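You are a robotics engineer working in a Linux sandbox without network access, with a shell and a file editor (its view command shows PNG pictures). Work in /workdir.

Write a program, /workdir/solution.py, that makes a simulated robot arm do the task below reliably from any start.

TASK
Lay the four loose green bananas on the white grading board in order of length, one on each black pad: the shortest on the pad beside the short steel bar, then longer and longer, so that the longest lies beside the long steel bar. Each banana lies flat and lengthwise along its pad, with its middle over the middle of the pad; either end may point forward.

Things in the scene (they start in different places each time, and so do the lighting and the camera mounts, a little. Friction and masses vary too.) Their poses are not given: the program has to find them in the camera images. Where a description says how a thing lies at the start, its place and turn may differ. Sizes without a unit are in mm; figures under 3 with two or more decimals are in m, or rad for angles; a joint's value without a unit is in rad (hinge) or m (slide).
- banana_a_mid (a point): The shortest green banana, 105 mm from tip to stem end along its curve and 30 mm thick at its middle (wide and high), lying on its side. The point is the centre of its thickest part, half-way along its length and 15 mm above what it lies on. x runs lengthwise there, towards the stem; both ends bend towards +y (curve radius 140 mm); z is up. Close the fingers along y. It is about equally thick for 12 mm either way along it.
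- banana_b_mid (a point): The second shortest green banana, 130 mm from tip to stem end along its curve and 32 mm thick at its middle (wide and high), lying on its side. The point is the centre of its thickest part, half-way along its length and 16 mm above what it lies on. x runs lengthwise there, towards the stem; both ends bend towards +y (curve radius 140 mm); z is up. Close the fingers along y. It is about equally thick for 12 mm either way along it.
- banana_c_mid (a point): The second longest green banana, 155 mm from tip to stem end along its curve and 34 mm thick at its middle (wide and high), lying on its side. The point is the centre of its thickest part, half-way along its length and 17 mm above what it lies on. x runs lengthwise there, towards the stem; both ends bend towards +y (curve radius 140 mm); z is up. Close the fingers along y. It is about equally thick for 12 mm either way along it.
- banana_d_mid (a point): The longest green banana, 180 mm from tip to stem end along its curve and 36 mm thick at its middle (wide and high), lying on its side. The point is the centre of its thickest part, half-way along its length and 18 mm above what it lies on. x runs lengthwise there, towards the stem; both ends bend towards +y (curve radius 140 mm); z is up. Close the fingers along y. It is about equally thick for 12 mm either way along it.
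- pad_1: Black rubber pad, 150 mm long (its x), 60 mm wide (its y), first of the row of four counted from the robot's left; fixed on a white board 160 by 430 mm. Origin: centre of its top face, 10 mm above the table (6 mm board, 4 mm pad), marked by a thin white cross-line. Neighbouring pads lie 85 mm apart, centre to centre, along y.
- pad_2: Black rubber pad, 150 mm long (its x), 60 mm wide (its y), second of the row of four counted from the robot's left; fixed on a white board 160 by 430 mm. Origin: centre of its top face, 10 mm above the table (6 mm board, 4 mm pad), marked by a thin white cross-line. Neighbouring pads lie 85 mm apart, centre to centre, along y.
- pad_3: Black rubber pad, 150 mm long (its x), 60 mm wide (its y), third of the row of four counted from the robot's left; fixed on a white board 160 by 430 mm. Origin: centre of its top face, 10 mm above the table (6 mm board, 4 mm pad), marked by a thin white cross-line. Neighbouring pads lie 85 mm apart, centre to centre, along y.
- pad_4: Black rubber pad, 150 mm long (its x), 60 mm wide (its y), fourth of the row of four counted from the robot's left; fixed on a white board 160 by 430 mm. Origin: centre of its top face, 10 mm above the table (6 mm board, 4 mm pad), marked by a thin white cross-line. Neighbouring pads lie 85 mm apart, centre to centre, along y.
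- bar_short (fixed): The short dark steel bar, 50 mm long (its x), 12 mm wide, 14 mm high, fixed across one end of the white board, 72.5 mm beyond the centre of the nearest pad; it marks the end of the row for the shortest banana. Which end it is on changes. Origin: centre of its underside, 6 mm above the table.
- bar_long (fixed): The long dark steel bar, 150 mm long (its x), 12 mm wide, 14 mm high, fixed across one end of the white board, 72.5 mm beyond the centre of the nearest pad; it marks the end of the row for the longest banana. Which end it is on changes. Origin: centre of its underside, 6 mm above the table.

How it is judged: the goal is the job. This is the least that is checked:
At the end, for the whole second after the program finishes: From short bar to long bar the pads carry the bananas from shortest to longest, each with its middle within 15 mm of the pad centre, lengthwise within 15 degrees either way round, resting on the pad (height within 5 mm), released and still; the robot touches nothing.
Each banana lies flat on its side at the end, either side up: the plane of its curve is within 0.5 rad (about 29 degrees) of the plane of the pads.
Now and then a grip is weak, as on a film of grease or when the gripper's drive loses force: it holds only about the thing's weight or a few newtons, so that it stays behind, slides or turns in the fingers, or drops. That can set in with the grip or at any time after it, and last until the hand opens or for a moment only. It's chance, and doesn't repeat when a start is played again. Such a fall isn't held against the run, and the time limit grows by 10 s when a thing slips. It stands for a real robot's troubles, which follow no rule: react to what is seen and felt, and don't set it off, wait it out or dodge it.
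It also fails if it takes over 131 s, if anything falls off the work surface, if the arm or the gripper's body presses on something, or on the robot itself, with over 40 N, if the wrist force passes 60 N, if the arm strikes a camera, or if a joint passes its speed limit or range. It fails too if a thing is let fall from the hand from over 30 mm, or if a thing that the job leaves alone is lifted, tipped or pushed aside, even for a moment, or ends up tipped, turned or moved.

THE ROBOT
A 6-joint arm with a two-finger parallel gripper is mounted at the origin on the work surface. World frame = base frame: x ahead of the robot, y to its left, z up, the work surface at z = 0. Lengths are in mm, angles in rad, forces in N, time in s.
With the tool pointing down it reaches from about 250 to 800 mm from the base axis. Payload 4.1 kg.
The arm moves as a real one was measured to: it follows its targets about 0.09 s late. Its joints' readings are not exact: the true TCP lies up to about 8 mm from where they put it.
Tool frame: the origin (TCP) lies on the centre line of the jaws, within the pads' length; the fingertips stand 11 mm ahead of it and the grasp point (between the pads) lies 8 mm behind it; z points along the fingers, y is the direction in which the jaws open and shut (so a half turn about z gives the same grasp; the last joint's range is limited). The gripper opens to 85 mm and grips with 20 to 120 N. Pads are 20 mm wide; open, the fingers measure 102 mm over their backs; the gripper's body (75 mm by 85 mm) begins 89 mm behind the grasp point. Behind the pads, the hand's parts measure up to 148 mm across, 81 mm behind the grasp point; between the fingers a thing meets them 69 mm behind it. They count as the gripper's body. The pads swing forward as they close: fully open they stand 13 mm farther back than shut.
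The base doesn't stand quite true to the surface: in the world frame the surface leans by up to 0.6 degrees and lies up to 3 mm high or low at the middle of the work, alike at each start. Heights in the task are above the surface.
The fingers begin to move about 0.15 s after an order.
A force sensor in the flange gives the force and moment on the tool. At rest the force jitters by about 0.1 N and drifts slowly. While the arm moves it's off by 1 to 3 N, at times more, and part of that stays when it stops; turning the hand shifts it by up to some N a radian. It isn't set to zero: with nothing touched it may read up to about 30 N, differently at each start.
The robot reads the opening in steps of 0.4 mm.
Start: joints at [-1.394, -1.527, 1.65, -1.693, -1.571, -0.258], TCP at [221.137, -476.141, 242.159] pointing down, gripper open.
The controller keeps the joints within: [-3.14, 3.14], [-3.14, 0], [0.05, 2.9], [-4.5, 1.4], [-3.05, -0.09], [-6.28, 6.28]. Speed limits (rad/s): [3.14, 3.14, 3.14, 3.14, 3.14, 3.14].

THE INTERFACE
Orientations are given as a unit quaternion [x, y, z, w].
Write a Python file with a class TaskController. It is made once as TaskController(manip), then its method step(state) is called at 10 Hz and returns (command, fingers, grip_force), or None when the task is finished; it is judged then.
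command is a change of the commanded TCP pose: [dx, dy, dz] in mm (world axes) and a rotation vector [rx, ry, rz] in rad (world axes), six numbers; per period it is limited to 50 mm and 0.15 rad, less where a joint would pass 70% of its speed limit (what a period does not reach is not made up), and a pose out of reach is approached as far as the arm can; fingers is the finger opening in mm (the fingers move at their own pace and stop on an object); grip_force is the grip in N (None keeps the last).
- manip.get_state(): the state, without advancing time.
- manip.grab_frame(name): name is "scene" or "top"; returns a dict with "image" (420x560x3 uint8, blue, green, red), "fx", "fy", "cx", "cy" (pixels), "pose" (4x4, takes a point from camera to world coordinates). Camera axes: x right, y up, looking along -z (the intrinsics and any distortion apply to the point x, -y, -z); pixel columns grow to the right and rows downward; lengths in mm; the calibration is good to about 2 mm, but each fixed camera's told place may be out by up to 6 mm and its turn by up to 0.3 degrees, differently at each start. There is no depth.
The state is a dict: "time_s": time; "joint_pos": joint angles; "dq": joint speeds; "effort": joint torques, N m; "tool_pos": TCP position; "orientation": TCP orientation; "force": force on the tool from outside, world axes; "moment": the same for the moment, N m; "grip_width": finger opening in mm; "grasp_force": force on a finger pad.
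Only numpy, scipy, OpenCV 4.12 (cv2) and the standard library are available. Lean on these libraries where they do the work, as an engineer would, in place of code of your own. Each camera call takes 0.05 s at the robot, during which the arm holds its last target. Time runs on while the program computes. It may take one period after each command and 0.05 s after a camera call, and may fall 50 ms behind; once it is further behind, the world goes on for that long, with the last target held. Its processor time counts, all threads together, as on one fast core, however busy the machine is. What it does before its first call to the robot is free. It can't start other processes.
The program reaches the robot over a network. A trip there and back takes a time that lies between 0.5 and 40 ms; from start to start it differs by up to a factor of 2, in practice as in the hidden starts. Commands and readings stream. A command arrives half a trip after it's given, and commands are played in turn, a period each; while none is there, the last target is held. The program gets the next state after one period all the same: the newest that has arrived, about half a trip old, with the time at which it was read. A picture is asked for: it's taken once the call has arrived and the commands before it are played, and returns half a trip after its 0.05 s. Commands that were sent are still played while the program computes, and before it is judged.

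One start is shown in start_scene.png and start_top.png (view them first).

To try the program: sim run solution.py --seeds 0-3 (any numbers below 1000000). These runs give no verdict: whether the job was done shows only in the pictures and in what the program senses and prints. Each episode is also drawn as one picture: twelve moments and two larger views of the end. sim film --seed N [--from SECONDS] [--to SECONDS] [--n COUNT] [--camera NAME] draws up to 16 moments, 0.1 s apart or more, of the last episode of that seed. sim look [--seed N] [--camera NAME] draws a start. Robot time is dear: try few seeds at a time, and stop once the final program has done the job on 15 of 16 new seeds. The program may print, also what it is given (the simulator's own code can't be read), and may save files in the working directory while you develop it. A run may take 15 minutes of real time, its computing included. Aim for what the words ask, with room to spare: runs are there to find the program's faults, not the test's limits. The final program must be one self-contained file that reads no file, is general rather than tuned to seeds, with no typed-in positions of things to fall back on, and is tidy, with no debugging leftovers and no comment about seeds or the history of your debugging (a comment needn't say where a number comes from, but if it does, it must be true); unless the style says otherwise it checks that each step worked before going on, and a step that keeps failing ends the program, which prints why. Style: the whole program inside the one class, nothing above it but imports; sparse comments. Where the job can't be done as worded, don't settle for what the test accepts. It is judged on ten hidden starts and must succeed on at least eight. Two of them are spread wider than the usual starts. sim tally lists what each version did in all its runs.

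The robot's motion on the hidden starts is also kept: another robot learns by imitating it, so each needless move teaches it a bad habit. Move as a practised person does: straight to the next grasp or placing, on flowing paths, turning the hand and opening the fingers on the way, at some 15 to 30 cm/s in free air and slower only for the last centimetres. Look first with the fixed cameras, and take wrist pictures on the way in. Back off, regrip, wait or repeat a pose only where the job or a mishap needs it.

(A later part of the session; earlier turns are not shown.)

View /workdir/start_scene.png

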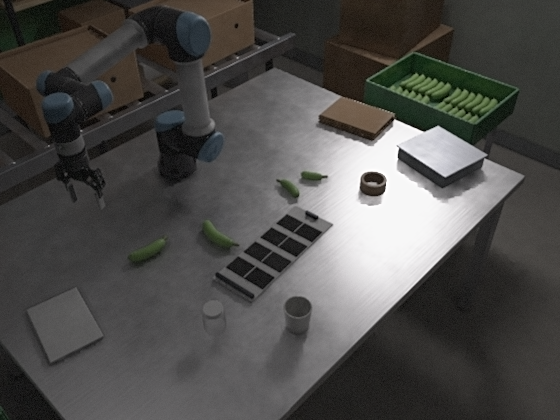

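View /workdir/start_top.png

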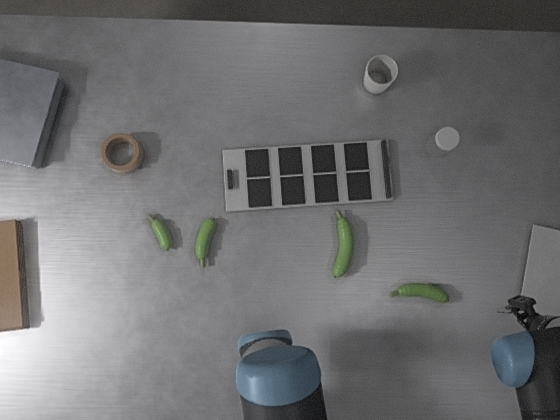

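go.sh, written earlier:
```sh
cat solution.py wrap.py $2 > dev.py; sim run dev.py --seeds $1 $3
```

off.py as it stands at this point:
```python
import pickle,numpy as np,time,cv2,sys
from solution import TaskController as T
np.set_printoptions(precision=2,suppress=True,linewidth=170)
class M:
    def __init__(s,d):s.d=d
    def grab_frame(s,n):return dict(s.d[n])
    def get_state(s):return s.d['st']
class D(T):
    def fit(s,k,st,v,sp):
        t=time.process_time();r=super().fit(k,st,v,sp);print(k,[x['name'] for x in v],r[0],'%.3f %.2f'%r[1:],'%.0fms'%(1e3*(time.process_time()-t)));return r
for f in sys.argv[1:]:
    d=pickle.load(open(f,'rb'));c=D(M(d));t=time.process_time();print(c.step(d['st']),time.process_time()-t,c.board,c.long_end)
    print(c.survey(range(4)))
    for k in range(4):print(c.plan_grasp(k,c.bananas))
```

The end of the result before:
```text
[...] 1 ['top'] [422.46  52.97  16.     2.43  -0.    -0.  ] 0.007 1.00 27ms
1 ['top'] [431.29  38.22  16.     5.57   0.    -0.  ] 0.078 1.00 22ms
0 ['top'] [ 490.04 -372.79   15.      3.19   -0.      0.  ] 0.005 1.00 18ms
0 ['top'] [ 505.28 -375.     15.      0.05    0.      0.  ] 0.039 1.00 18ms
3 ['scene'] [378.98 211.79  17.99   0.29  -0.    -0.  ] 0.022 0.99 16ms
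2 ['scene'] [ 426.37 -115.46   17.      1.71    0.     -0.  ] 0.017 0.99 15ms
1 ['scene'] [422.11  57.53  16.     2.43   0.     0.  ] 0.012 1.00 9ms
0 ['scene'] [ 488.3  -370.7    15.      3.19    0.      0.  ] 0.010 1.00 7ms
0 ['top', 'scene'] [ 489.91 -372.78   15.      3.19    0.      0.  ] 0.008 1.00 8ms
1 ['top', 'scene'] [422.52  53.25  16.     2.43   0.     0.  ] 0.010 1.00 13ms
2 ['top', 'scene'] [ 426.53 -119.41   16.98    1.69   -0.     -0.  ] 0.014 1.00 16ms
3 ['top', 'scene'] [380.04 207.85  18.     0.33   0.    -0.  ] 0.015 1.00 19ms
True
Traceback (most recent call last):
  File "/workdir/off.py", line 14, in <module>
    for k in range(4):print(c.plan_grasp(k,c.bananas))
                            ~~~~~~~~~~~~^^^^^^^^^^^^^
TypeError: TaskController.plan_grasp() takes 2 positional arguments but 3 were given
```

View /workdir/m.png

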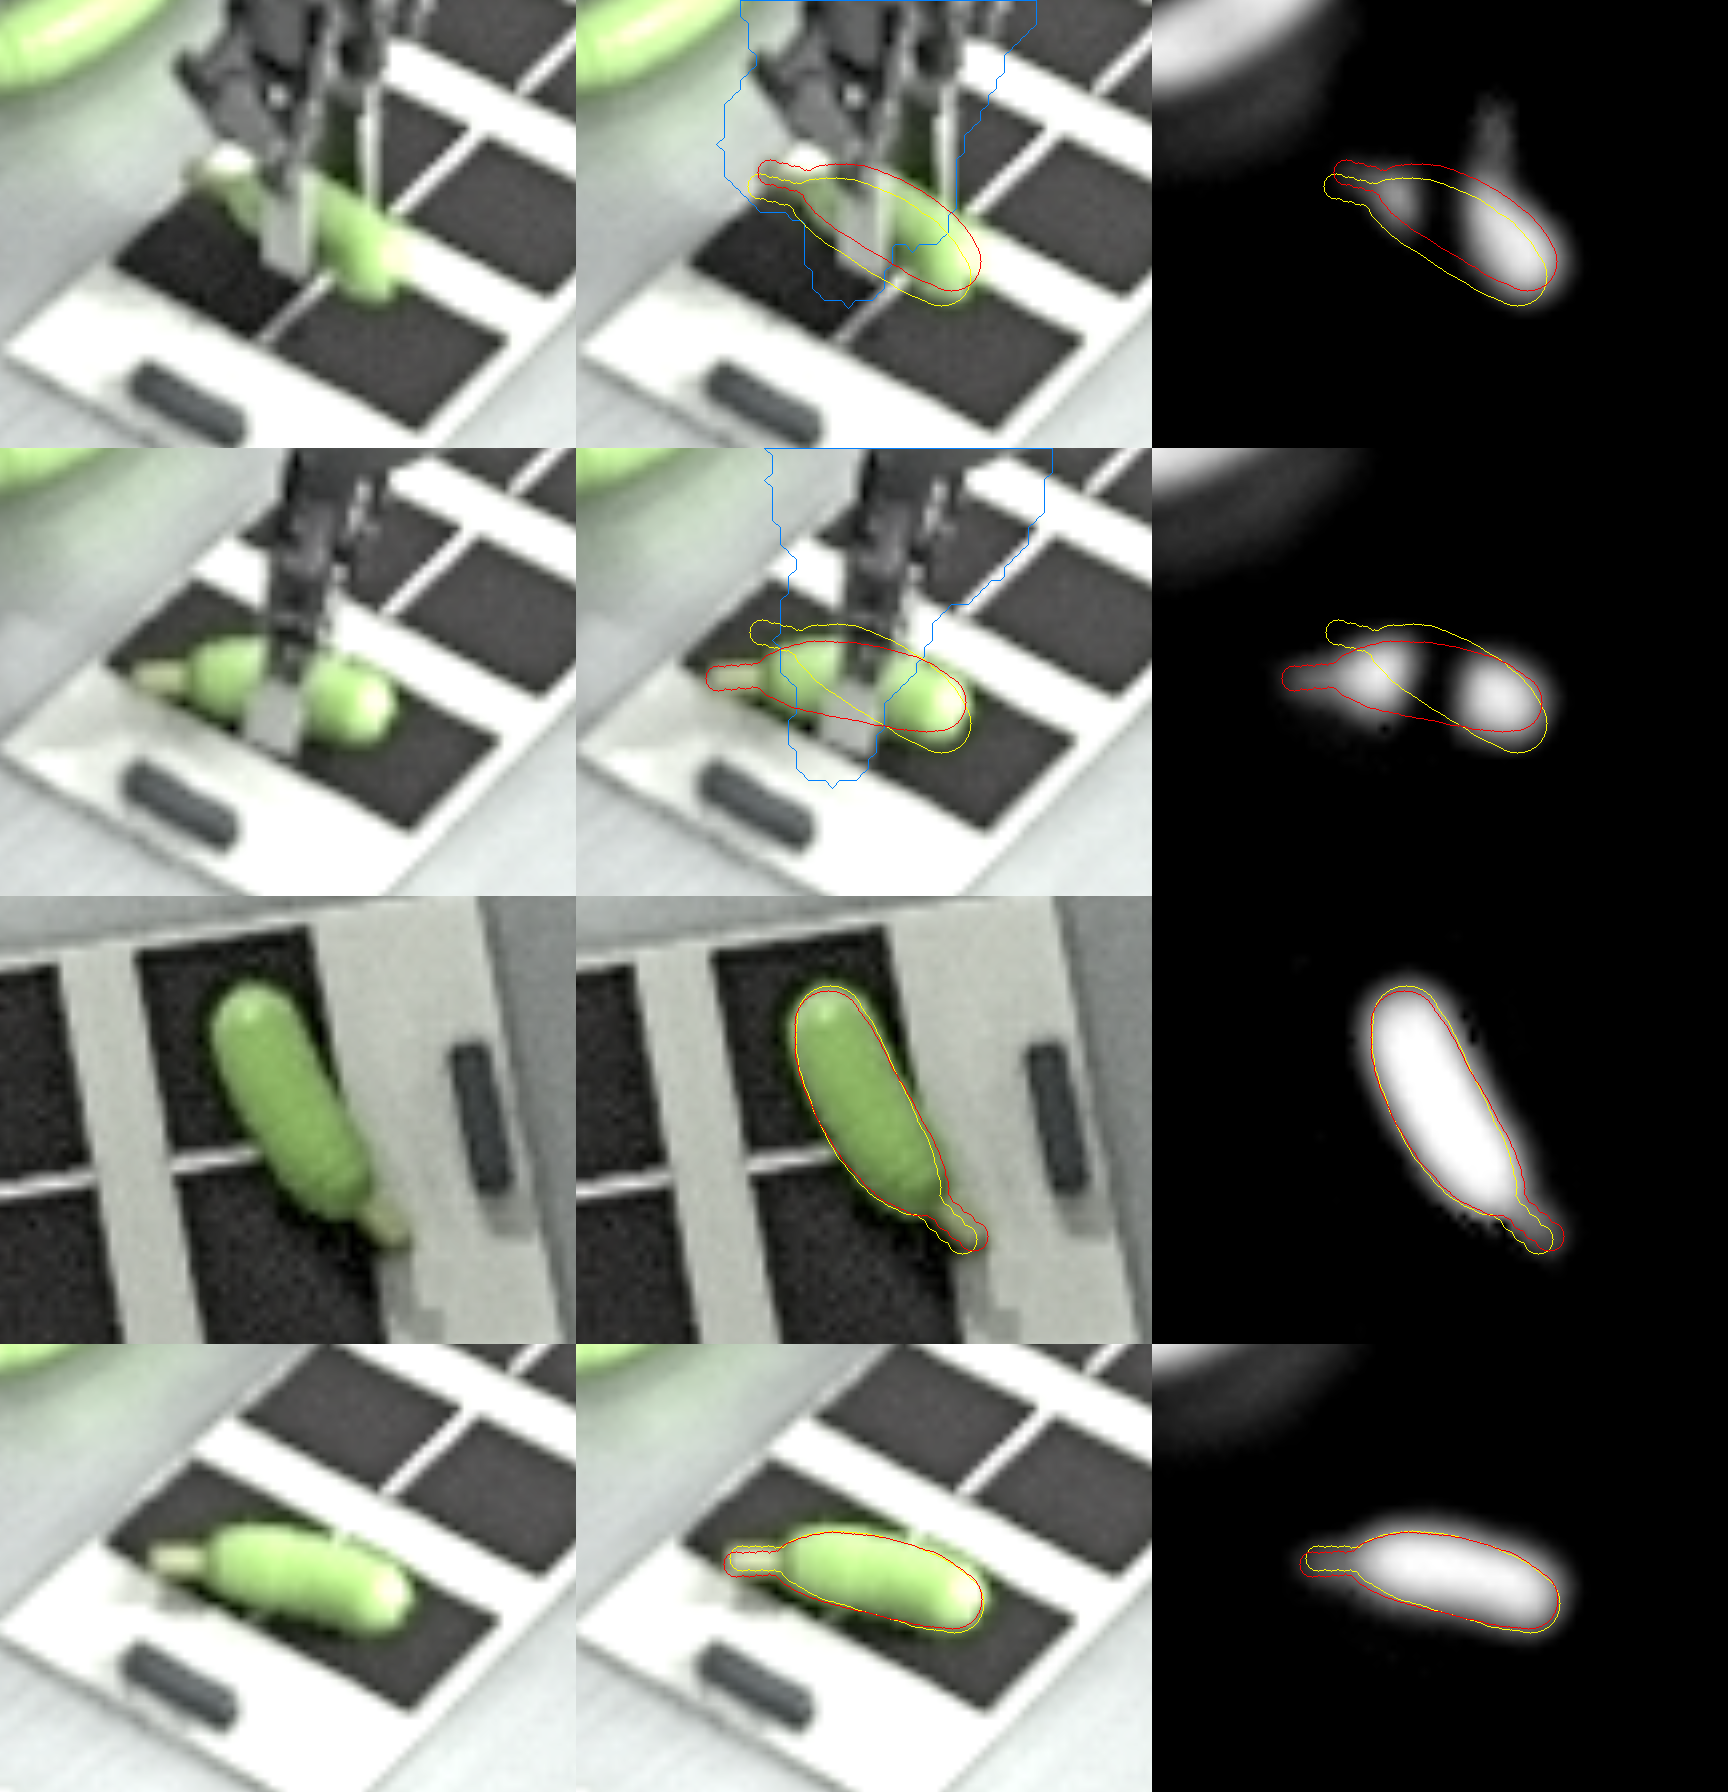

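```bash
cd /workdir; sed -i 's/c.plan_grasp(k,c.bananas)/c.plan_grasp(k)/' off.py; cat > x1.py <<'E'

_C=TaskController
class TaskController(_C):
    def inspect_grip(s,k):
        h=s.held.copy();super().inspect_grip(k);s.held=h;return 6.0
    def creep(s,fl,f):
        n=len(s.log);r=yield from super().creep(fl,f)
        s.say('   ',[(round(float(l[1][2]-fl-3),1),round(float(l[0]['force'][2]-s.log[n][0]['force'][2]),1)) for l in s.log[n:]]);return r
    def run(s):
        try: yield from super().run()
        except RuntimeError as e: print(e)
        yield from s.travel(np.array([200,-400,200,s.hand[3],0,0]),60)
        v=s.look()
        for k in range(4):
            for vv in (v[:1],v[1:]):
                r=s.fit(k,s.bananas[k],vv,s.FLAT);print('truth',k,r[0][:2]-s.pads[k][:2],np.degrees(np.arcsin(np.sin(r[0][3]-s.pads[k][3]))).round(1),'%.3f'%r[1],end=' | ')
            print()
E
sh go.sh 1-3 x1.py
```

```text
seed 1: ran (80.63 s, 1.62 s of it while the program computed)
  peaks (forces smoothed over 0.04 s; joint_speed as a share of its limit): {'wrist_N': 27.45, 'joint_speed': 0.49}
  printed:
    id 215634_8024
    0.0 pick 0 [ 490.04 -372.79   15.      3.19   -0.      0.  ] open 66 spare 18.0 z 16.0
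    2.5   cal [ 490.28 -358.73   66.  ] [  5.76 -13.92] t 2.60 [-0.06  0.07  0.03]
    3.8  grip 28.9 26.5 
    5.8   cal [ 604.08 -181.39   51.  ] [  7.1  -11.72] t 5.91 [-0.08  0.05  0.06]
    5.8   hover [-3.36  7.33  0.01  0.01  0.    0.  ] 0.022 0.40
    5.8   doubt 3.0 offset [  7.1  -11.72]
    7.1   creep True 3.3 above floor
    7.1     [(5.0, 0.0), (4.0, 0.7), (3.0, 0.6), (2.0, 0.3), (1.0, 1.1), (0.0, 0.2), (-1.0, 0.6), (0.3, 10.2)]
    7.4   cal [ 604.72 -178.8    26.25] [  7.79 -12.11] t 7.51 [-0.01 -0.01  0.09]
    7.4  survey True [(0, 0.023, 0.49), (1, 0.007, 1.0), (2, 0.013, 0.95), (3, 0.013, 1.0)] (0, [-5.8, 10.0, -0.1])
    7.4 pick 0 [ 593.64 -169.82   25.     -3.01    0.     -0.  ] open 66 spare 18.0 z 26.0
    9.3  grip 28.9 25.2 
    10.4   cal [ 606.05 -179.37   51.  ] [  7.16 -11.92] t 10.47 [-0.07  0.03  0.05]
    10.4   hover [-0.55  7.11  0.01  0.01  0.    0.  ] 0.018 0.43
    10.4   doubt 3.0 offset [  7.16 -11.92]
    11.7   creep True 3.7 above floor
    11.7     [(5.0, 0.0), (4.0, 0.6), (3.0, 0.4), (2.0, 0.2), (1.0, 0.1), (0.0, 0.4), (-1.0, 0.0), (0.7, 16.5)]
    12.0   cal [ 605.33 -179.1    26.66] [  7.24 -12.  ] t 12.07 [ 0.01 -0.    0.12]
    12.0  survey True [(0, 0.014, 0.54), (1, 0.007, 1.0), (2, 0.013, 0.95), (3, 0.014, 1.0)] (0, [-0.8, 8.7, -0.8])
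    12.0 pick 0 [ 598.7  -171.17   25.     -2.99    0.     -0.  ] open 66 spare 18.0 z 26.0
    13.8  grip 28.9 25.2 
    14.9   cal [ 605.42 -179.34   51.  ] [  7.25 -11.85] t 14.98 [-0.08  0.05  0.02]
    14.9   hover [-0.33  7.36  0.01  0.01  0.    0.  ] 0.020 0.44
    14.9   doubt 3.0 offset [  7.25 -11.85]
    16.2   creep True 3.6 above floor
    16.2     [(5.0, 0.0), (4.0, 0.0), (3.0, -0.2), (2.0, -0.4), (1.0, -0.6), (0.0, -0.0), (-1.0, 0.0), (0.6, 16.3)]
    16.5   cal [ 605.32 -179.06   26.65] [  7.34 -11.97] t 16.59 [-0.01  0.02  0.1 ]
    16.5  survey True [(0, 0.015, 0.53), (1, 0.007, 1.0), (2, 0.014, 0.95), (3, 0.013, 1.0)] (0, [-1.2, 8.5, -1.4])
    16.5 pick 2 [ 426.38 -119.86   17.      1.68   -0.     -0.  ] open 70 spare 18.0 z 16.0
    20.1  grip 33.1 24.3 
    22.8   cal [570.73 -13.79  51.01] [  7.66 -10.18] t 22.87 [-0.11  0.04 -0.03]
    22.8   hover [-8.33  6.08  0.01 -0.01 -0.    0.  ] 0.017 0.50
    22.8   doubt 3.0 offset [  7.66 -10.18]
    24.1   creep True 3.6 above floor
    24.1     [(5.0, 0.0), (4.0, 0.4), (3.0, 0.9), (2.0, 0.4), (1.0, 0.7), (-0.0, 0.6), (-1.0, 0.6), (0.6, 20.3)]
    24.4   cal [570.95 -11.79  26.61] [  7.76 -10.4 ] t 24.48 [ 0.   -0.01  0.09]
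    24.4  survey True [(0, 0.026, 1.0), (1, 0.011, 0.88), (2, 0.02, 0.46), (3, 0.011, 1.0)] (2, [-12.6, 9.4, -5.3])
    24.4 pick 2 [564.38  -1.94  27.     0.04   0.    -0.  ] open 70 spare 18.0 z 26.0
    26.5  grip 32.7 25.1 
    27.7   cal [571.33 -12.27  51.  ] [  7.47 -10.13] t 27.77 [-0.11  0.03 -0.06]
    27.7   hover [ 0.09  8.29  0.01  0.   -0.    0.  ] 0.011 0.54
    27.7   doubt 3.0 offset [  7.47 -10.13]
    29.0   creep True 3.6 above floor
    29.0     [(5.0, 0.0), (4.0, 0.1), (3.0, 0.2), (2.0, 0.8), (1.0, 0.7), (0.0, 0.3), (-1.0, 0.4), (0.6, 21.6)]
    29.3   cal [570.7  -11.73  26.64] [  7.82 -10.4 ] t 29.38 [-0.   -0.    0.09]
    29.3  survey True [(0, 0.028, 1.0), (1, 0.011, 0.88), (2, 0.017, 0.55), (3, 0.011, 1.0)] (2, [-2.4, 10.3, -2.6])
    29.3 pick 2 [574.61  -1.02  27.     0.09   0.    -0.  ] open 70 spare 18.0 z 26.0
    31.2  grip 33.1 24.4 
    32.3   cal [571.43 -12.43  51.  ] [ 7.43 -9.97] t 32.44 [-0.13  0.01 -0.05]
    32.3   hover [ 1.41  8.33  0.01 -0.    0.    0.  ] 0.012 0.54
    32.3   doubt 3.0 offset [ 7.43 -9.97]
    33.6   creep True 3.7 above floor
    33.6     [(5.0, 0.0), (4.0, 0.5), (3.0, 0.1), (2.0, 0.1), (1.0, 0.8), (-0.0, 0.5), (-1.0, -0.0), (0.7, 22.5)]
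    33.9   cal [570.69 -11.57  26.69] [  7.8 -10.4] t 34.05 [-0.01  0.01  0.09]
    33.9  survey True [(0, 0.027, 1.0), (1, 0.011, 0.88), (2, 0.017, 0.57), (3, 0.011, 1.0)] (2, [0.2, 10.1, -2.0])
    33.9 pick 3 [380.04 207.77  18.     0.33   0.    -0.  ] open 72 spare 18.0 z 16.0
    37.2  grip 35.0 25.4 
    39.3   cal [559.76  71.64  51.01] [ 7.86 -9.79] t 39.44 [-0.15  0.04 -0.11]
    39.3   hover [-4.23  8.09  0.01 -0.02 -0.    0.  ] 0.016 0.60
    39.3   doubt 3.0 offset [ 7.86 -9.79]
    40.6   creep True 3.5 above floor
    40.6     [(5.0, 0.0), (4.0, 0.4), (3.0, 0.2), (2.0, 0.4), (1.0, 0.7), (-0.0, 0.7), (-1.0, 0.6), (0.5, 20.3)]
    40.9   cal [559.68  72.48  26.51] [  8.   -10.01] t 41.05 [-0.01  0.    0.08]
    40.9  survey True [(0, 0.031, 1.0), (1, 0.009, 1.0), (2, 0.037, 0.98), (3, 0.018, 0.55)] (3, [-9.8, 9.7, -4.6])
    40.9 pick 3 [555.95  82.67  28.     0.05  -0.    -0.  ] open 72 spare 18.0 z 26.0
    43.0  grip 35.0 23.9 
    44.1   cal [560.29  72.05  51.01] [ 7.53 -9.8 ] t 44.17 [-0.17  0.03 -0.07]
    44.1   hover [ 0.93  8.07  0.01 -0.01 -0.    0.  ] 0.010 0.61
    44.1   doubt 3.0 offset [ 7.53 -9.8 ]
    45.4   creep True 3.6 above floor
    45.4     [(5.0, 0.0), (4.0, -0.2), (3.0, -0.3), (2.0, 0.0), (1.0, -0.2), (-0.0, 0.5), (-1.0, 1.7), (0.6, 24.4)]
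    45.7   cal [559.42  72.35  26.65] [ 7.93 -9.9 ] t 45.77 [-0.02  0.02  0.07]
    45.7  survey True [(0, 0.031, 1.0), (1, 0.009, 1.0), (2, 0.038, 0.98), (3, 0.015, 0.59)] (3, [-0.6, 9.2, -2.7])
    45.7 pick 3 [565.21  82.17  28.     0.09  -0.    -0.  ] open 72 spare 18.0 z 26.0
    47.7  grip 35.0 24.0 
    48.8   cal [560.12  72.18  51.  ] [ 7.64 -9.82] t 48.89 [-0.18  0.02 -0.11]
    48.8   hover [ 1.15  8.06  0.01 -0.01  0.    0.  ] 0.011 0.60
    48.8   doubt 3.0 offset [ 7.64 -9.82]
    50.1   creep True 3.7 above floor
    50.1     [(5.0, 0.0), (4.0, -0.3), (3.0, -0.2), (2.0, -0.1), (1.0, 0.1), (0.0, 0.3), (-1.0, 1.8), (0.7, 24.7)]
    50.4   cal [559.61  72.41  26.68] [ 7.86 -9.97] t 50.49 [-0.02  0.01  0.06]
    50.4  survey True [(0, 0.032, 1.0), (1, 0.009, 1.0), (2, 0.038, 0.98), (3, 0.015, 0.59)] (3, [-0.4, 9.3, -2.7])
    50.4 pick 1 [422.46  52.97  16.     2.43  -0.    -0.  ] open 68 spare 18.0 z 16.0
    53.1  grip 31.2 24.4 
    55.1   cal [594.82 -93.83  51.  ] [  7.24 -11.07] t 55.18 [-0.09  0.03 -0.04]
    55.1   hover [-1.14  8.17  0.01 -0.    0.    0.  ] 0.012 0.50
    55.1   doubt 3.0 offset [  7.24 -11.07]
    56.4   creep True 3.7 above floor
    56.4     [(5.0, 0.0), (4.0, -0.5), (3.0, 0.3), (2.0, 0.3), (1.0, 0.0), (0.0, 0.1), (-1.0, 0.7), (0.7, 19.4)]
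    56.7   cal [593.54 -94.58  26.68] [  7.89 -11.43] t 56.79 [ 0.   -0.01  0.09]
    56.7  survey True [(0, 0.019, 0.99), (1, 0.015, 0.52), (2, 0.065, 0.86), (3, 0.076, 1.0)] (1, [-1.2, 11.3, 3.2])
    56.7 pick 1 [587.02 -84.32  26.    -3.07   0.    -0.  ] open 68 spare 18.0 z 26.0
    58.7  grip 30.8 25.4 
    59.8   cal [594.8  -95.58  51.  ] [  7.29 -10.78] t 59.88 [-0.09  0.03  0.  ]
    59.8   hover [-0.52  8.35  0.01 -0.01 -0.    0.  ] 0.011 0.48
    59.8   doubt 3.0 offset [  7.29 -10.78]
    61.1   creep True 3.6 above floor
    61.1     [(5.0, 0.0), (4.0, -0.4), (3.0, 0.1), (2.0, 0.3), (1.0, 0.2), (0.0, 0.3), (-1.0, -0.1), (0.6, 18.9)]
    61.4   cal [593.38 -94.31  26.64] [  8.1  -11.39] t 61.49 [-0.01 -0.01  0.11]
    61.4  survey True [(0, 0.021, 0.99), (1, 0.017, 0.52), (2, 0.061, 0.84), (3, 0.076, 1.0)] (1, [-1.2, 11.8, 3.6])
    61.4 pick 1 [587.06 -83.75  26.    -3.07  -0.    -0.  ] open 68 spare 18.0 z 26.0
    63.3  grip 31.2 25.3 
    64.4   cal [595.05 -95.44  51.  ] [  7.24 -10.88] t 64.49 [-0.09  0.05  0.  ]
    64.4   hover [ 0.46  8.15  0.01 -0.01 -0.    0.  ] 0.013 0.50
    64.4   doubt 3.0 offset [  7.24 -10.88]
    65.7   creep True 3.7 above floor
    65.7     [(5.0, 0.0), (4.0, -0.5), (3.0, 0.1), (2.0, -0.3), (1.0, -0.2), (0.0, -0.6), (-1.0, -0.4), (0.7, 18.2)]
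    66.0   cal [593.55 -94.47  26.67] [  7.89 -11.33] t 66.09 [-0.01 -0.01  0.1 ]
    66.0  survey True [(0, 0.02, 0.99), (1, 0.015, 0.54), (2, 0.061, 0.84), (3, 0.076, 1.0)] (1, [0.4, 11.3, 3.9])
    66.0 pick 1 [588.68 -84.28  26.    -3.08  -0.    -0.  ] open 68 spare 18.0 z 26.0
    68.0  grip 30.8 25.4 
    69.1   cal [594.89 -95.4   51.  ] [  7.2  -10.87] t 69.19 [-0.1   0.03 -0.  ]
    69.1   hover [-0.41  8.28  0.01 -0.01 -0.    0.  ] 0.012 0.49
    69.1   doubt 3.0 offset [  7.2  -10.87]
    70.4   creep True 3.7 above floor
    70.4     [(5.0, 0.0), (4.0, 0.5), (3.0, 0.5), (2.0, 0.4), (1.0, 0.7), (0.0, 0.5), (-1.0, 0.9), (0.7, 19.4)]
    70.7   cal [593.7  -94.39  26.66] [  7.7  -11.41] t 70.79 [-0.01  0.04  0.07]
    70.7  survey True [(0, 0.021, 0.99), (1, 0.016, 0.52), (2, 0.063, 0.84), (3, 0.075, 1.0)] (1, [-1.1, 11.4, 3.4])
    70.7 pick 1 [587.1  -84.16  26.    -3.07  -0.    -0.  ] open 68 spare 18.0 z 26.0
    72.6  grip 31.2 25.3 
    73.7   cal [594.29 -95.4   51.  ] [  7.6  -10.94] t 73.82 [-0.09  0.04  0.02]
    73.7   hover [ 0.72  8.01  0.01 -0.01 -0.    0.  ] 0.012 0.50
    73.7   doubt 3.0 offset [  7.6  -10.94]
    75.0   creep True 3.7 above floor
    75.0     [(5.0, 0.0), (4.0, 0.4), (3.0, 0.3), (2.0, -0.1), (1.0, 0.1), (-0.0, 0.8), (-1.0, 0.8), (0.7, 19.2)]
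    75.3   cal [594.03 -94.64  26.66] [  7.76 -11.22] t 75.42 [ 0.01 -0.    0.11]
    75.3  survey True [(0, 0.019, 0.99), (1, 0.016, 0.54), (2, 0.066, 0.86), (3, 0.076, 1.0)] (1, [1.4, 11.9, 4.9])
    the 130 mm banana is not in place after 5 tries
    79.0   cal [ 207.44 -396.6   200.  ] [  0.32 -14.62] t 79.12 [-0.01  0.01  0.07]
    truth 0 [3.13 6.74] 1.0 0.006 | truth 0 [1.17 8.74] 1.5 0.009 | 
    truth 1 [6.17 6.83] 2.9 0.005 | truth 1 [4.2  9.53] 3.4 0.013 | 
    truth 2 [8.81 6.78] 1.8 0.006 | truth 2 [6.1 9.5] -0.0 0.019 | 
    truth 3 [8.98 5.9 ] 1.5 0.010 | truth 3 [5.84 8.49] 0.3 0.019 | 
seed 2: ran (51.84 s, 0.88 s of it while the program computed)
  peaks (forces smoothed over 0.04 s; joint_speed as a share of its limit): {'wrist_N': 21.56, 'joint_speed': 0.55}
  printed:
    id 215634_8027
    0.0 pick 2 [ 374.85 -223.28   17.      3.63    0.     -0.  ] open 70 spare 18.0 z 16.0
    2.6   cal [ 385.14 -216.86   66.  ] [-4.93 -3.73] t 2.70 [-0.04 -0.01  0.01]
    3.9  grip 32.7 25.5 
    6.7   cal [637.12  39.98  51.  ] [-5.54 -2.51] t 6.82 [-0.11  0.03 -0.08]
    6.7   hover [-7.1   6.79  0.01 -0.01  0.    0.  ] 0.029 0.53
    6.7   doubt 3.0 offset [-5.54 -2.51]
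    8.0   creep True 3.4 above floor
    8.0     [(5.0, 0.0), (4.0, -0.0), (3.0, 0.1), (2.0, 0.0), (1.0, 0.5), (-0.0, -0.3), (-1.0, 0.4), (0.4, 14.7)]
    8.3   cal [636.31  41.21  26.44] [-5.33 -2.51] t 8.43 [-0.01 -0.03  0.06]
    8.3  survey True [(0, 0.005, 1.0), (1, 0.015, 1.0), (2, 0.029, 0.54), (3, 0.015, 1.0)] (2, [-10.5, 7.8, -1.6])
    8.3 pick 2 [620.08  49.87  27.     3.04   0.     0.  ] open 70 spare 18.0 z 26.0
    10.3  grip 33.1 25.4 
    11.4   cal [636.53  41.16  51.  ] [-5.35 -2.47] t 11.53 [-0.17  0.01 -0.09]
    11.4   hover [-1.38  5.96  0.01 -0.03 -0.    0.  ] 0.026 0.52
    11.4   doubt 3.0 offset [-5.35 -2.47]
    12.7   creep True 3.7 above floor
    12.7     [(5.0, 0.0), (4.0, -0.3), (3.0, -0.4), (2.0, -0.3), (1.0, -0.1), (0.0, -0.2), (-1.0, -0.1), (0.7, 17.5)]
    13.0   cal [636.46  41.24  26.69] [-5.3  -2.51] t 13.14 [-0.02 -0.01  0.06]
    13.0  survey True [(0, 0.005, 1.0), (1, 0.015, 1.0), (2, 0.027, 0.61), (3, 0.015, 1.0)] (2, [1.2, 5.6, 3.0])
    13.0 pick 3 [467.39  70.5   18.     5.4    0.    -0.  ] open 72 spare 18.0 z 16.0
    15.7  grip 35.0 24.8 
    17.5   cal [635.73 127.43  51.  ] [-5.75 -2.65] t 17.61 [-0.18 -0.03 -0.15]
    17.5   hover [-4.9   4.67  0.01 -0.01 -0.    0.  ] 0.020 0.53
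    17.5   doubt 3.0 offset [-5.75 -2.65]
    18.8   creep True 3.6 above floor
    18.8     [(5.0, 0.0), (4.0, -0.1), (3.0, 0.4), (2.0, 0.7), (1.0, 0.6), (0.0, -0.4), (-1.0, 1.8), (0.6, 17.5)]
    19.1   cal [635.2  127.15  26.62] [-5.68 -2.5 ] t 19.23 [-0.02  0.02  0.07]
    19.1  survey True [(0, 0.007, 1.0), (1, 0.016, 1.0), (2, 0.023, 1.0), (3, 0.013, 0.55)] (3, [-9.1, 5.0, -1.9])
    19.1 pick 3 [632.11 131.45  28.    -0.16   0.    -0.  ] open 72 spare 18.0 z 26.0
    21.1  grip 35.4 24.3 
    22.2   cal [635.38 127.31  51.  ] [-5.77 -2.52] t 22.32 [-0.2   0.   -0.16]
    22.2   hover [ 0.95  3.42  0.   -0.01  0.    0.  ] 0.014 0.56
    22.2   doubt 3.0 offset [-5.77 -2.52]
    23.5   creep True 3.6 above floor
    23.5     [(5.0, 0.0), (4.0, 0.8), (3.0, 0.7), (2.0, 1.0), (1.0, 0.7), (0.0, 0.8), (-1.0, 1.7), (0.6, 18.2)]
    23.8   cal [635.11 127.44  26.65] [-5.61 -2.66] t 23.93 [-0.03 -0.    0.07]
    23.8  survey True [(0, 0.008, 1.0), (1, 0.016, 1.0), (2, 0.024, 1.0), (3, 0.01, 0.61)] (3, [-0.7, 3.4, -0.8])
    23.8 pick 0 [397.49 343.68  15.     3.46   0.     0.  ] open 66 spare 18.0 z 16.0
    27.2  grip 28.9 25.0 
    30.7   cal [ 615.23 -127.09   51.  ] [-5.59 -3.04] t 30.80 [-0.08  0.01 -0.02]
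    30.7   hover [-0.96  4.26  0.    0.    0.    0.  ] 0.009 0.41
    30.7   doubt 3.0 offset [-5.59 -3.04]
    32.0   creep True 3.5 above floor
    32.0     [(5.0, 0.0), (4.0, 0.6), (3.0, 0.3), (2.0, 0.7), (1.0, 0.4), (0.0, 1.0), (-1.0, 0.7), (0.5, 11.9)]
    32.3   cal [ 614.86 -127.42   26.46] [-5.2  -3.07] t 32.42 [-0.03  0.01  0.04]
    32.3  survey True [(0, 0.011, 0.58), (1, 0.02, 1.0), (2, 0.031, 1.0), (3, 0.055, 1.0)] (0, [-1.5, 4.3, -2.6])
    32.3 pick 1 [ 562.22 -335.97   16.      5.56   -0.     -0.  ] open 68 spare 18.0 z 16.0
    35.2  grip 30.8 27.0 
    37.6   cal [614.38 -41.74  51.  ] [-5.58 -2.71] t 37.71 [-0.11  0.02 -0.04]
    37.6   hover [-2.57  5.37  0.01  0.01 -0.    0.  ] 0.015 0.47
    37.6   doubt 3.0 offset [-5.58 -2.71]
    38.9   creep True 3.2 above floor
    38.9     [(5.0, 0.0), (4.0, 0.2), (3.0, 0.5), (2.0, 0.5), (1.0, 0.2), (0.0, 0.6), (-1.0, 0.6), (0.2, 8.3)]
    39.2   cal [613.81 -41.36  26.18] [-5.38 -2.72] t 39.33 [-0.03 -0.01  0.04]
    39.2  survey True [(0, 0.037, 1.0), (1, 0.011, 0.61), (2, 0.021, 0.84), (3, 0.055, 1.0)] (1, [-4.7, 5.2, 2.6])
    40.2   cal [613.97 -41.07 120.  ] [-5.53 -3.  ] t 40.34 [ 0.04 -0.03  0.11]
    40.2  survey True [(0, 0.011, 0.98), (1, 0.008, 0.97), (2, 0.009, 0.98), (3, 0.017, 1.02)] (0, [2.0, 5.5, 3.4]) (1, [-1.3, 5.6, -0.0]) (2, [4.6, 3.8, 3.2]) (3, [9.4, 1.4, 1.0])
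    40.2 pick 3 [650.66 127.8   28.01  -0.11  -0.    -0.  ] open 72 spare 18.0 z 26.0
    42.8  grip 34.6 26.2 
    43.9   cal [635.31 127.11  51.01] [-5.56 -2.82] t 44.02 [-0.19 -0.02 -0.15]
    43.9   hover [-5.9   5.03  0.01 -0.01 -0.    0.  ] 0.017 0.52
    43.9   doubt 3.0 offset [-5.56 -2.82]
    45.2   creep True 3.7 above floor
    45.2     [(5.0, 0.0), (4.0, 0.2), (3.0, 0.7), (2.0, 0.4), (1.0, 0.8), (0.0, 0.8), (-1.0, 0.5), (0.7, 18.8)]
    45.5   cal [635.38 126.81  26.69] [-5.66 -2.33] t 45.63 [-0.01 -0.03  0.07]
    45.5  survey True [(0, 0.02, 1.0), (1, 0.012, 1.0), (2, 0.01, 1.0), (3, 0.012, 0.56)] (3, [-8.3, 4.4, -0.6])
    46.5   cal [635.77 127.01 120.  ] [-6.05 -2.54] t 46.65 [0.03 0.   0.14]
    46.5  survey True [(0, 0.014, 1.01), (1, 0.011, 1.0), (2, 0.011, 0.99), (3, 0.016, 0.95)] (0, [2.7, 4.2, 2.4]) (1, [-0.3, 5.3, 0.2]) (2, [4.9, 4.2, 4.2]) (3, [-4.7, 5.2, -2.9])
    Done: all four bananas are seen on their pads.
    50.2   cal [ 202.13 -396.94  200.  ] [-8.18 -5.6 ] t 50.37 [-0.01 -0.    0.06]
    truth 0 [3.53 4.3 ] 1.5 0.012 | truth 0 [0.53 5.96] 2.2 0.010 | 
    truth 1 [0.87 3.96] 2.0 0.009 | truth 1 [-0.18  5.3 ] 0.5 0.010 | 
    truth 2 [6.67 2.68] 3.7 0.010 | truth 2 [4.62 4.41] 4.7 0.010 | 
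    truth 3 [1.04 2.8 ] 1.4 0.009 | truth 3 [-2.06  4.02] -1.0 0.020 | 
seed 3: ran (55.48 s, 1.19 s of it while the program computed)
  peaks (forces smoothed over 0.04 s; joint_speed as a share of its limit): {'wrist_N': 18.6, 'joint_speed': 0.53}
  printed:
    id 215634_8026
    0.0 pick 3 [ 429.72 -246.73   18.      2.5    -0.     -0.  ] open 72 spare 18.0 z 16.0
    2.6   cal [ 434.48 -250.84   65.99] [-0.04  0.41] t 2.61 [-0.06  0.04  0.01]
    3.8  grip 35.0 26.3 
    6.9   cal [661.23 115.3   51.02] [0.23 1.93] t 7.02 [-0.12 -0.   -0.2 ]
    6.9   hover [-4.    6.89  0.01 -0.03  0.    0.  ] 0.039 0.63
    6.9   doubt 3.0 offset [0.23 1.93]
    8.2   creep True 3.2 above floor
    8.2     [(5.0, 0.0), (4.0, -0.0), (3.0, 0.9), (2.0, 0.9), (1.0, 1.2), (0.0, 1.0), (-1.0, 1.2), (0.2, 11.9)]
    8.5   cal [661.82 117.23  26.26] [-0.11  1.52] t 8.62 [ 0.   -0.01  0.01]
    8.5  survey True [(0, 0.008, 1.0), (1, 0.007, 1.0), (2, 0.016, 1.0), (3, 0.033, 0.61)] (3, [-3.8, 8.4, 3.1])
    8.5 pick 3 [651.72 125.19  28.    -3.18   0.     0.  ] open 72 spare 18.0 z 26.0
    10.4  grip 35.4 25.8 
    11.5   cal [661.62 117.12  51.02] [-0.24  1.23] t 11.61 [-0.14  0.01 -0.17]
    11.5   hover [-0.84  6.85  0.   -0.05  0.    0.  ] 0.044 0.61
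    11.5   hover [ 3.4   8.09 -0.49 -0.19  0.13  0.04] 0.028 0.53
    11.5   hover [ 2.69  8.34 -0.69 -0.18  0.6   0.07] 0.028 0.49
    11.5   hover [ 4.45  7.81 -0.32 -0.21 -0.34  0.02] 0.027 0.63
    11.5   doubt 10.0 offset [-0.24  1.23]
    12.9   creep True 3.5 above floor
    12.9     [(5.0, 0.0), (4.0, 0.6), (3.0, 0.6), (2.0, 0.8), (1.0, 0.6), (0.0, -0.1), (-1.0, 0.6), (0.5, 16.0)]
    13.2   cal [661.03 116.5   26.52] [0.22 1.55] t 13.30 [-0.02  0.01 -0.01]
    13.2  survey True [(0, 0.009, 1.0), (1, 0.008, 1.0), (2, 0.015, 1.0), (3, 0.037, 0.59)] (3, [-0.7, 8.6, 5.9])
    13.2 pick 3 [654.78 125.46  28.    -3.22   0.     0.  ] open 72 spare 18.0 z 26.0
    15.1  grip 35.4 25.7 
    16.2   cal [661.64 116.81  51.02] [0.07 1.56] t 16.28 [-0.16 -0.01 -0.21]
    16.2   hover [ 1.04  6.59  0.01 -0.06  0.    0.  ] 0.042 0.60
    16.2   hover [ 3.18 10.5  -2.47 -0.19  0.11 -0.  ] 0.027 0.53
    16.2   hover [ 2.81 10.41 -2.5  -0.17  0.57  0.05] 0.028 0.49
    16.2   hover [ 5.76  8.65 -1.09 -0.21 -0.35  0.  ] 0.026 0.62
    16.2   doubt 10.0 offset [0.07 1.56]
    17.6   creep True 3.5 above floor
    17.6     [(5.0, 0.0), (4.0, -0.1), (3.0, 0.8), (2.0, 1.1), (1.0, 0.7), (0.0, 0.2), (-1.0, 0.9), (0.5, 16.2)]
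    17.9   cal [661.49 116.77  26.49] [0.07 1.61] t 17.98 [ 0.    0.02 -0.01]
    17.9  survey True [(0, 0.008, 1.0), (1, 0.007, 1.0), (2, 0.016, 1.0), (3, 0.032, 0.58)] (3, [1.0, 8.7, 7.0])
    17.9 pick 2 [461.04 185.26  17.     0.2    0.    -0.  ] open 70 spare 18.0 z 16.0
    20.8  grip 32.7 25.5 
    23.0   cal [651.38  32.1   51.  ] [-0.02  1.36] t 23.08 [-0.13  0.02 -0.19]
    23.0   hover [-3.43  6.4   0.01 -0.01  0.    0.  ] 0.022 0.45
    23.0   doubt 3.0 offset [-0.02  1.36]
    24.3   creep True 3.5 above floor
    24.3     [(5.0, 0.0), (4.0, 0.0), (3.0, 0.5), (2.0, 0.6), (1.0, 1.1), (-0.0, 1.0), (-1.0, 0.9), (0.5, 17.0)]
    24.6   cal [650.87  31.91  26.49] [0.39 1.29] t 24.69 [-0.01 -0.01 -0.02]
    24.6  survey True [(0, 0.009, 1.0), (1, 0.017, 1.0), (2, 0.016, 0.52), (3, 0.057, 0.7)] (2, [-7.2, 5.2, -1.2])
    24.6 pick 2 [650.05  37.03  27.     0.    -0.    -0.  ] open 70 spare 18.0 z 26.0
    26.5  grip 33.1 24.6 
    27.6   cal [651.61  31.95  51.  ] [0.06 1.19] t 27.68 [-0.16  0.   -0.19]
    27.6   hover [ 0.39  5.66  0.   -0.01  0.    0.  ] 0.018 0.48
    27.6   doubt 3.0 offset [0.06 1.19]
    28.9   creep True 3.5 above floor
    28.9     [(5.0, 0.0), (4.0, 0.3), (3.0, 0.7), (2.0, 0.9), (1.0, 0.7), (0.0, 0.4), (-1.0, 0.4), (0.5, 16.8)]
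    29.2   cal [651.14  31.64  26.53] [0.2  1.39] t 29.28 [-0.04  0.01 -0.05]
    29.2  survey True [(0, 0.009, 1.0), (1, 0.016, 1.0), (2, 0.014, 0.57), (3, 0.062, 0.7)] (2, [-0.6, 4.3, -0.2])
    29.2 pick 1 [534.97 382.09  16.     1.59   0.     0.  ] open 68 spare 18.0 z 16.0
    32.8  grip 30.8 25.8 
    36.0   cal [652.79 -53.08  51.  ] [0.48 1.34] t 36.15 [-0.1   0.02 -0.15]
    36.0   hover [-5.41  5.03  0.01  0.   -0.    0.  ] 0.012 0.40
    36.0   doubt 3.0 offset [0.48 1.34]
    37.4   creep True 3.4 above floor
    37.4     [(5.0, 0.0), (4.0, 0.7), (3.0, 0.7), (2.0, 0.6), (1.0, 0.5), (0.0, 0.8), (-1.0, 1.0), (0.4, 12.8)]
    37.6   cal [653.46 -52.71  26.4 ] [0.09 0.91] t 37.75 [-0.05  0.01 -0.05]
    37.6  survey True [(0, 0.014, 1.0), (1, 0.015, 0.43), (2, 0.037, 0.9), (3, 0.124, 1.0), (3, 0.014, 1.0)] (1, [-10.1, 5.2, 1.2])
    37.6 pick 1 [648.98 -47.92  26.     0.04  -0.     0.  ] open 68 spare 18.0 z 26.0
    39.7  grip 31.2 24.7 
    40.8   cal [653.17 -53.51  51.  ] [-0.01  1.29] t 40.88 [-0.13  0.01 -0.17]
    40.8   hover [ 0.14  5.    0.    0.   -0.    0.  ] 0.008 0.45
    40.8   doubt 3.0 offset [-0.01  1.29]
    42.1   creep True 3.5 above floor
    42.1     [(5.0, 0.0), (4.0, -0.6), (3.0, -0.2), (2.0, -0.1), (1.0, -0.2), (0.0, -0.3), (-1.0, 0.1), (0.5, 15.1)]
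    42.4   cal [652.57 -52.87  26.52] [0.48 1.02] t 42.49 [-0.02 -0.   -0.02]
    42.4  survey True [(0, 0.012, 1.0), (1, 0.014, 0.52), (2, 0.035, 0.9), (3, 0.015, 1.0)] (1, [-1.1, 4.8, 0.8])
    42.4 pick 0 [ 523.38 -157.56   15.      1.75   -0.     -0.  ] open 66 spare 18.0 z 16.0
    45.8  grip 28.9 25.4 
    48.3   cal [ 667.84 -137.75   51.  ] [-0.5   0.65] t 48.38 [-0.08  0.02 -0.12]
    48.3   hover [-2.39  4.46  0.01  0.    0.    0.  ] 0.010 0.37
    48.3   doubt 3.0 offset [-0.5   0.65]
    49.6   creep True 3.5 above floor
    49.6     [(5.0, 0.0), (4.0, 0.6), (3.0, 1.0), (2.0, 0.3), (1.0, 1.0), (0.0, 1.1), (-1.0, 1.5), (0.5, 13.7)]
    49.9   cal [ 666.51 -138.11   26.48] [-0.15  0.64] t 49.99 [-0.03  0.02 -0.04]
    49.9  survey True [(0, 0.013, 0.49), (1, 0.042, 0.91), (2, 0.049, 1.0), (3, 0.016, 1.0)] (0, [-4.4, 4.0, -3.5])
    50.9   cal [ 666.15 -138.    120.  ] [0.21 0.53] t 51.00 [0.02 0.   0.03]
    50.9  survey True [(0, 0.009, 0.98), (1, 0.008, 0.93), (2, 0.015, 1.0), (3, 0.016, 1.0)] (0, [-1.6, 5.3, 0.4]) (1, [6.2, 3.3, 1.2]) (2, [7.1, 2.5, 1.3]) (3, [4.7, 2.1, 3.2])
    Done: all four bananas are seen on their pads.
    54.0   cal [ 203.78 -399.4   200.  ] [-3.57 -0.07] t 54.09 [-0.03  0.01 -0.03]
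    truth 0 [1.16 3.35] -0.6 0.009 | truth 0 [-1.56  5.36] 0.8 0.010 | 
    truth 1 [6.69 2.89] 1.7 0.008 | truth 1 [5.92 4.22] 0.9 0.009 | 
    truth 2 [7.33 2.24] 1.4 0.011 | truth 2 [6.23 3.82] 1.2 0.017 | 
    truth 3 [5.08 2.03] 3.0 0.013 | truth 3 [3.6  3.01] 4.4 0.017 | 
seed 1 drawn, picture: /workdir/pics/film_12_1.png
seed 2 drawn, picture: /workdir/pics/film_12_2.png
seed 3 drawn, picture: /workdir/pics/film_12_3.png
3 run
```

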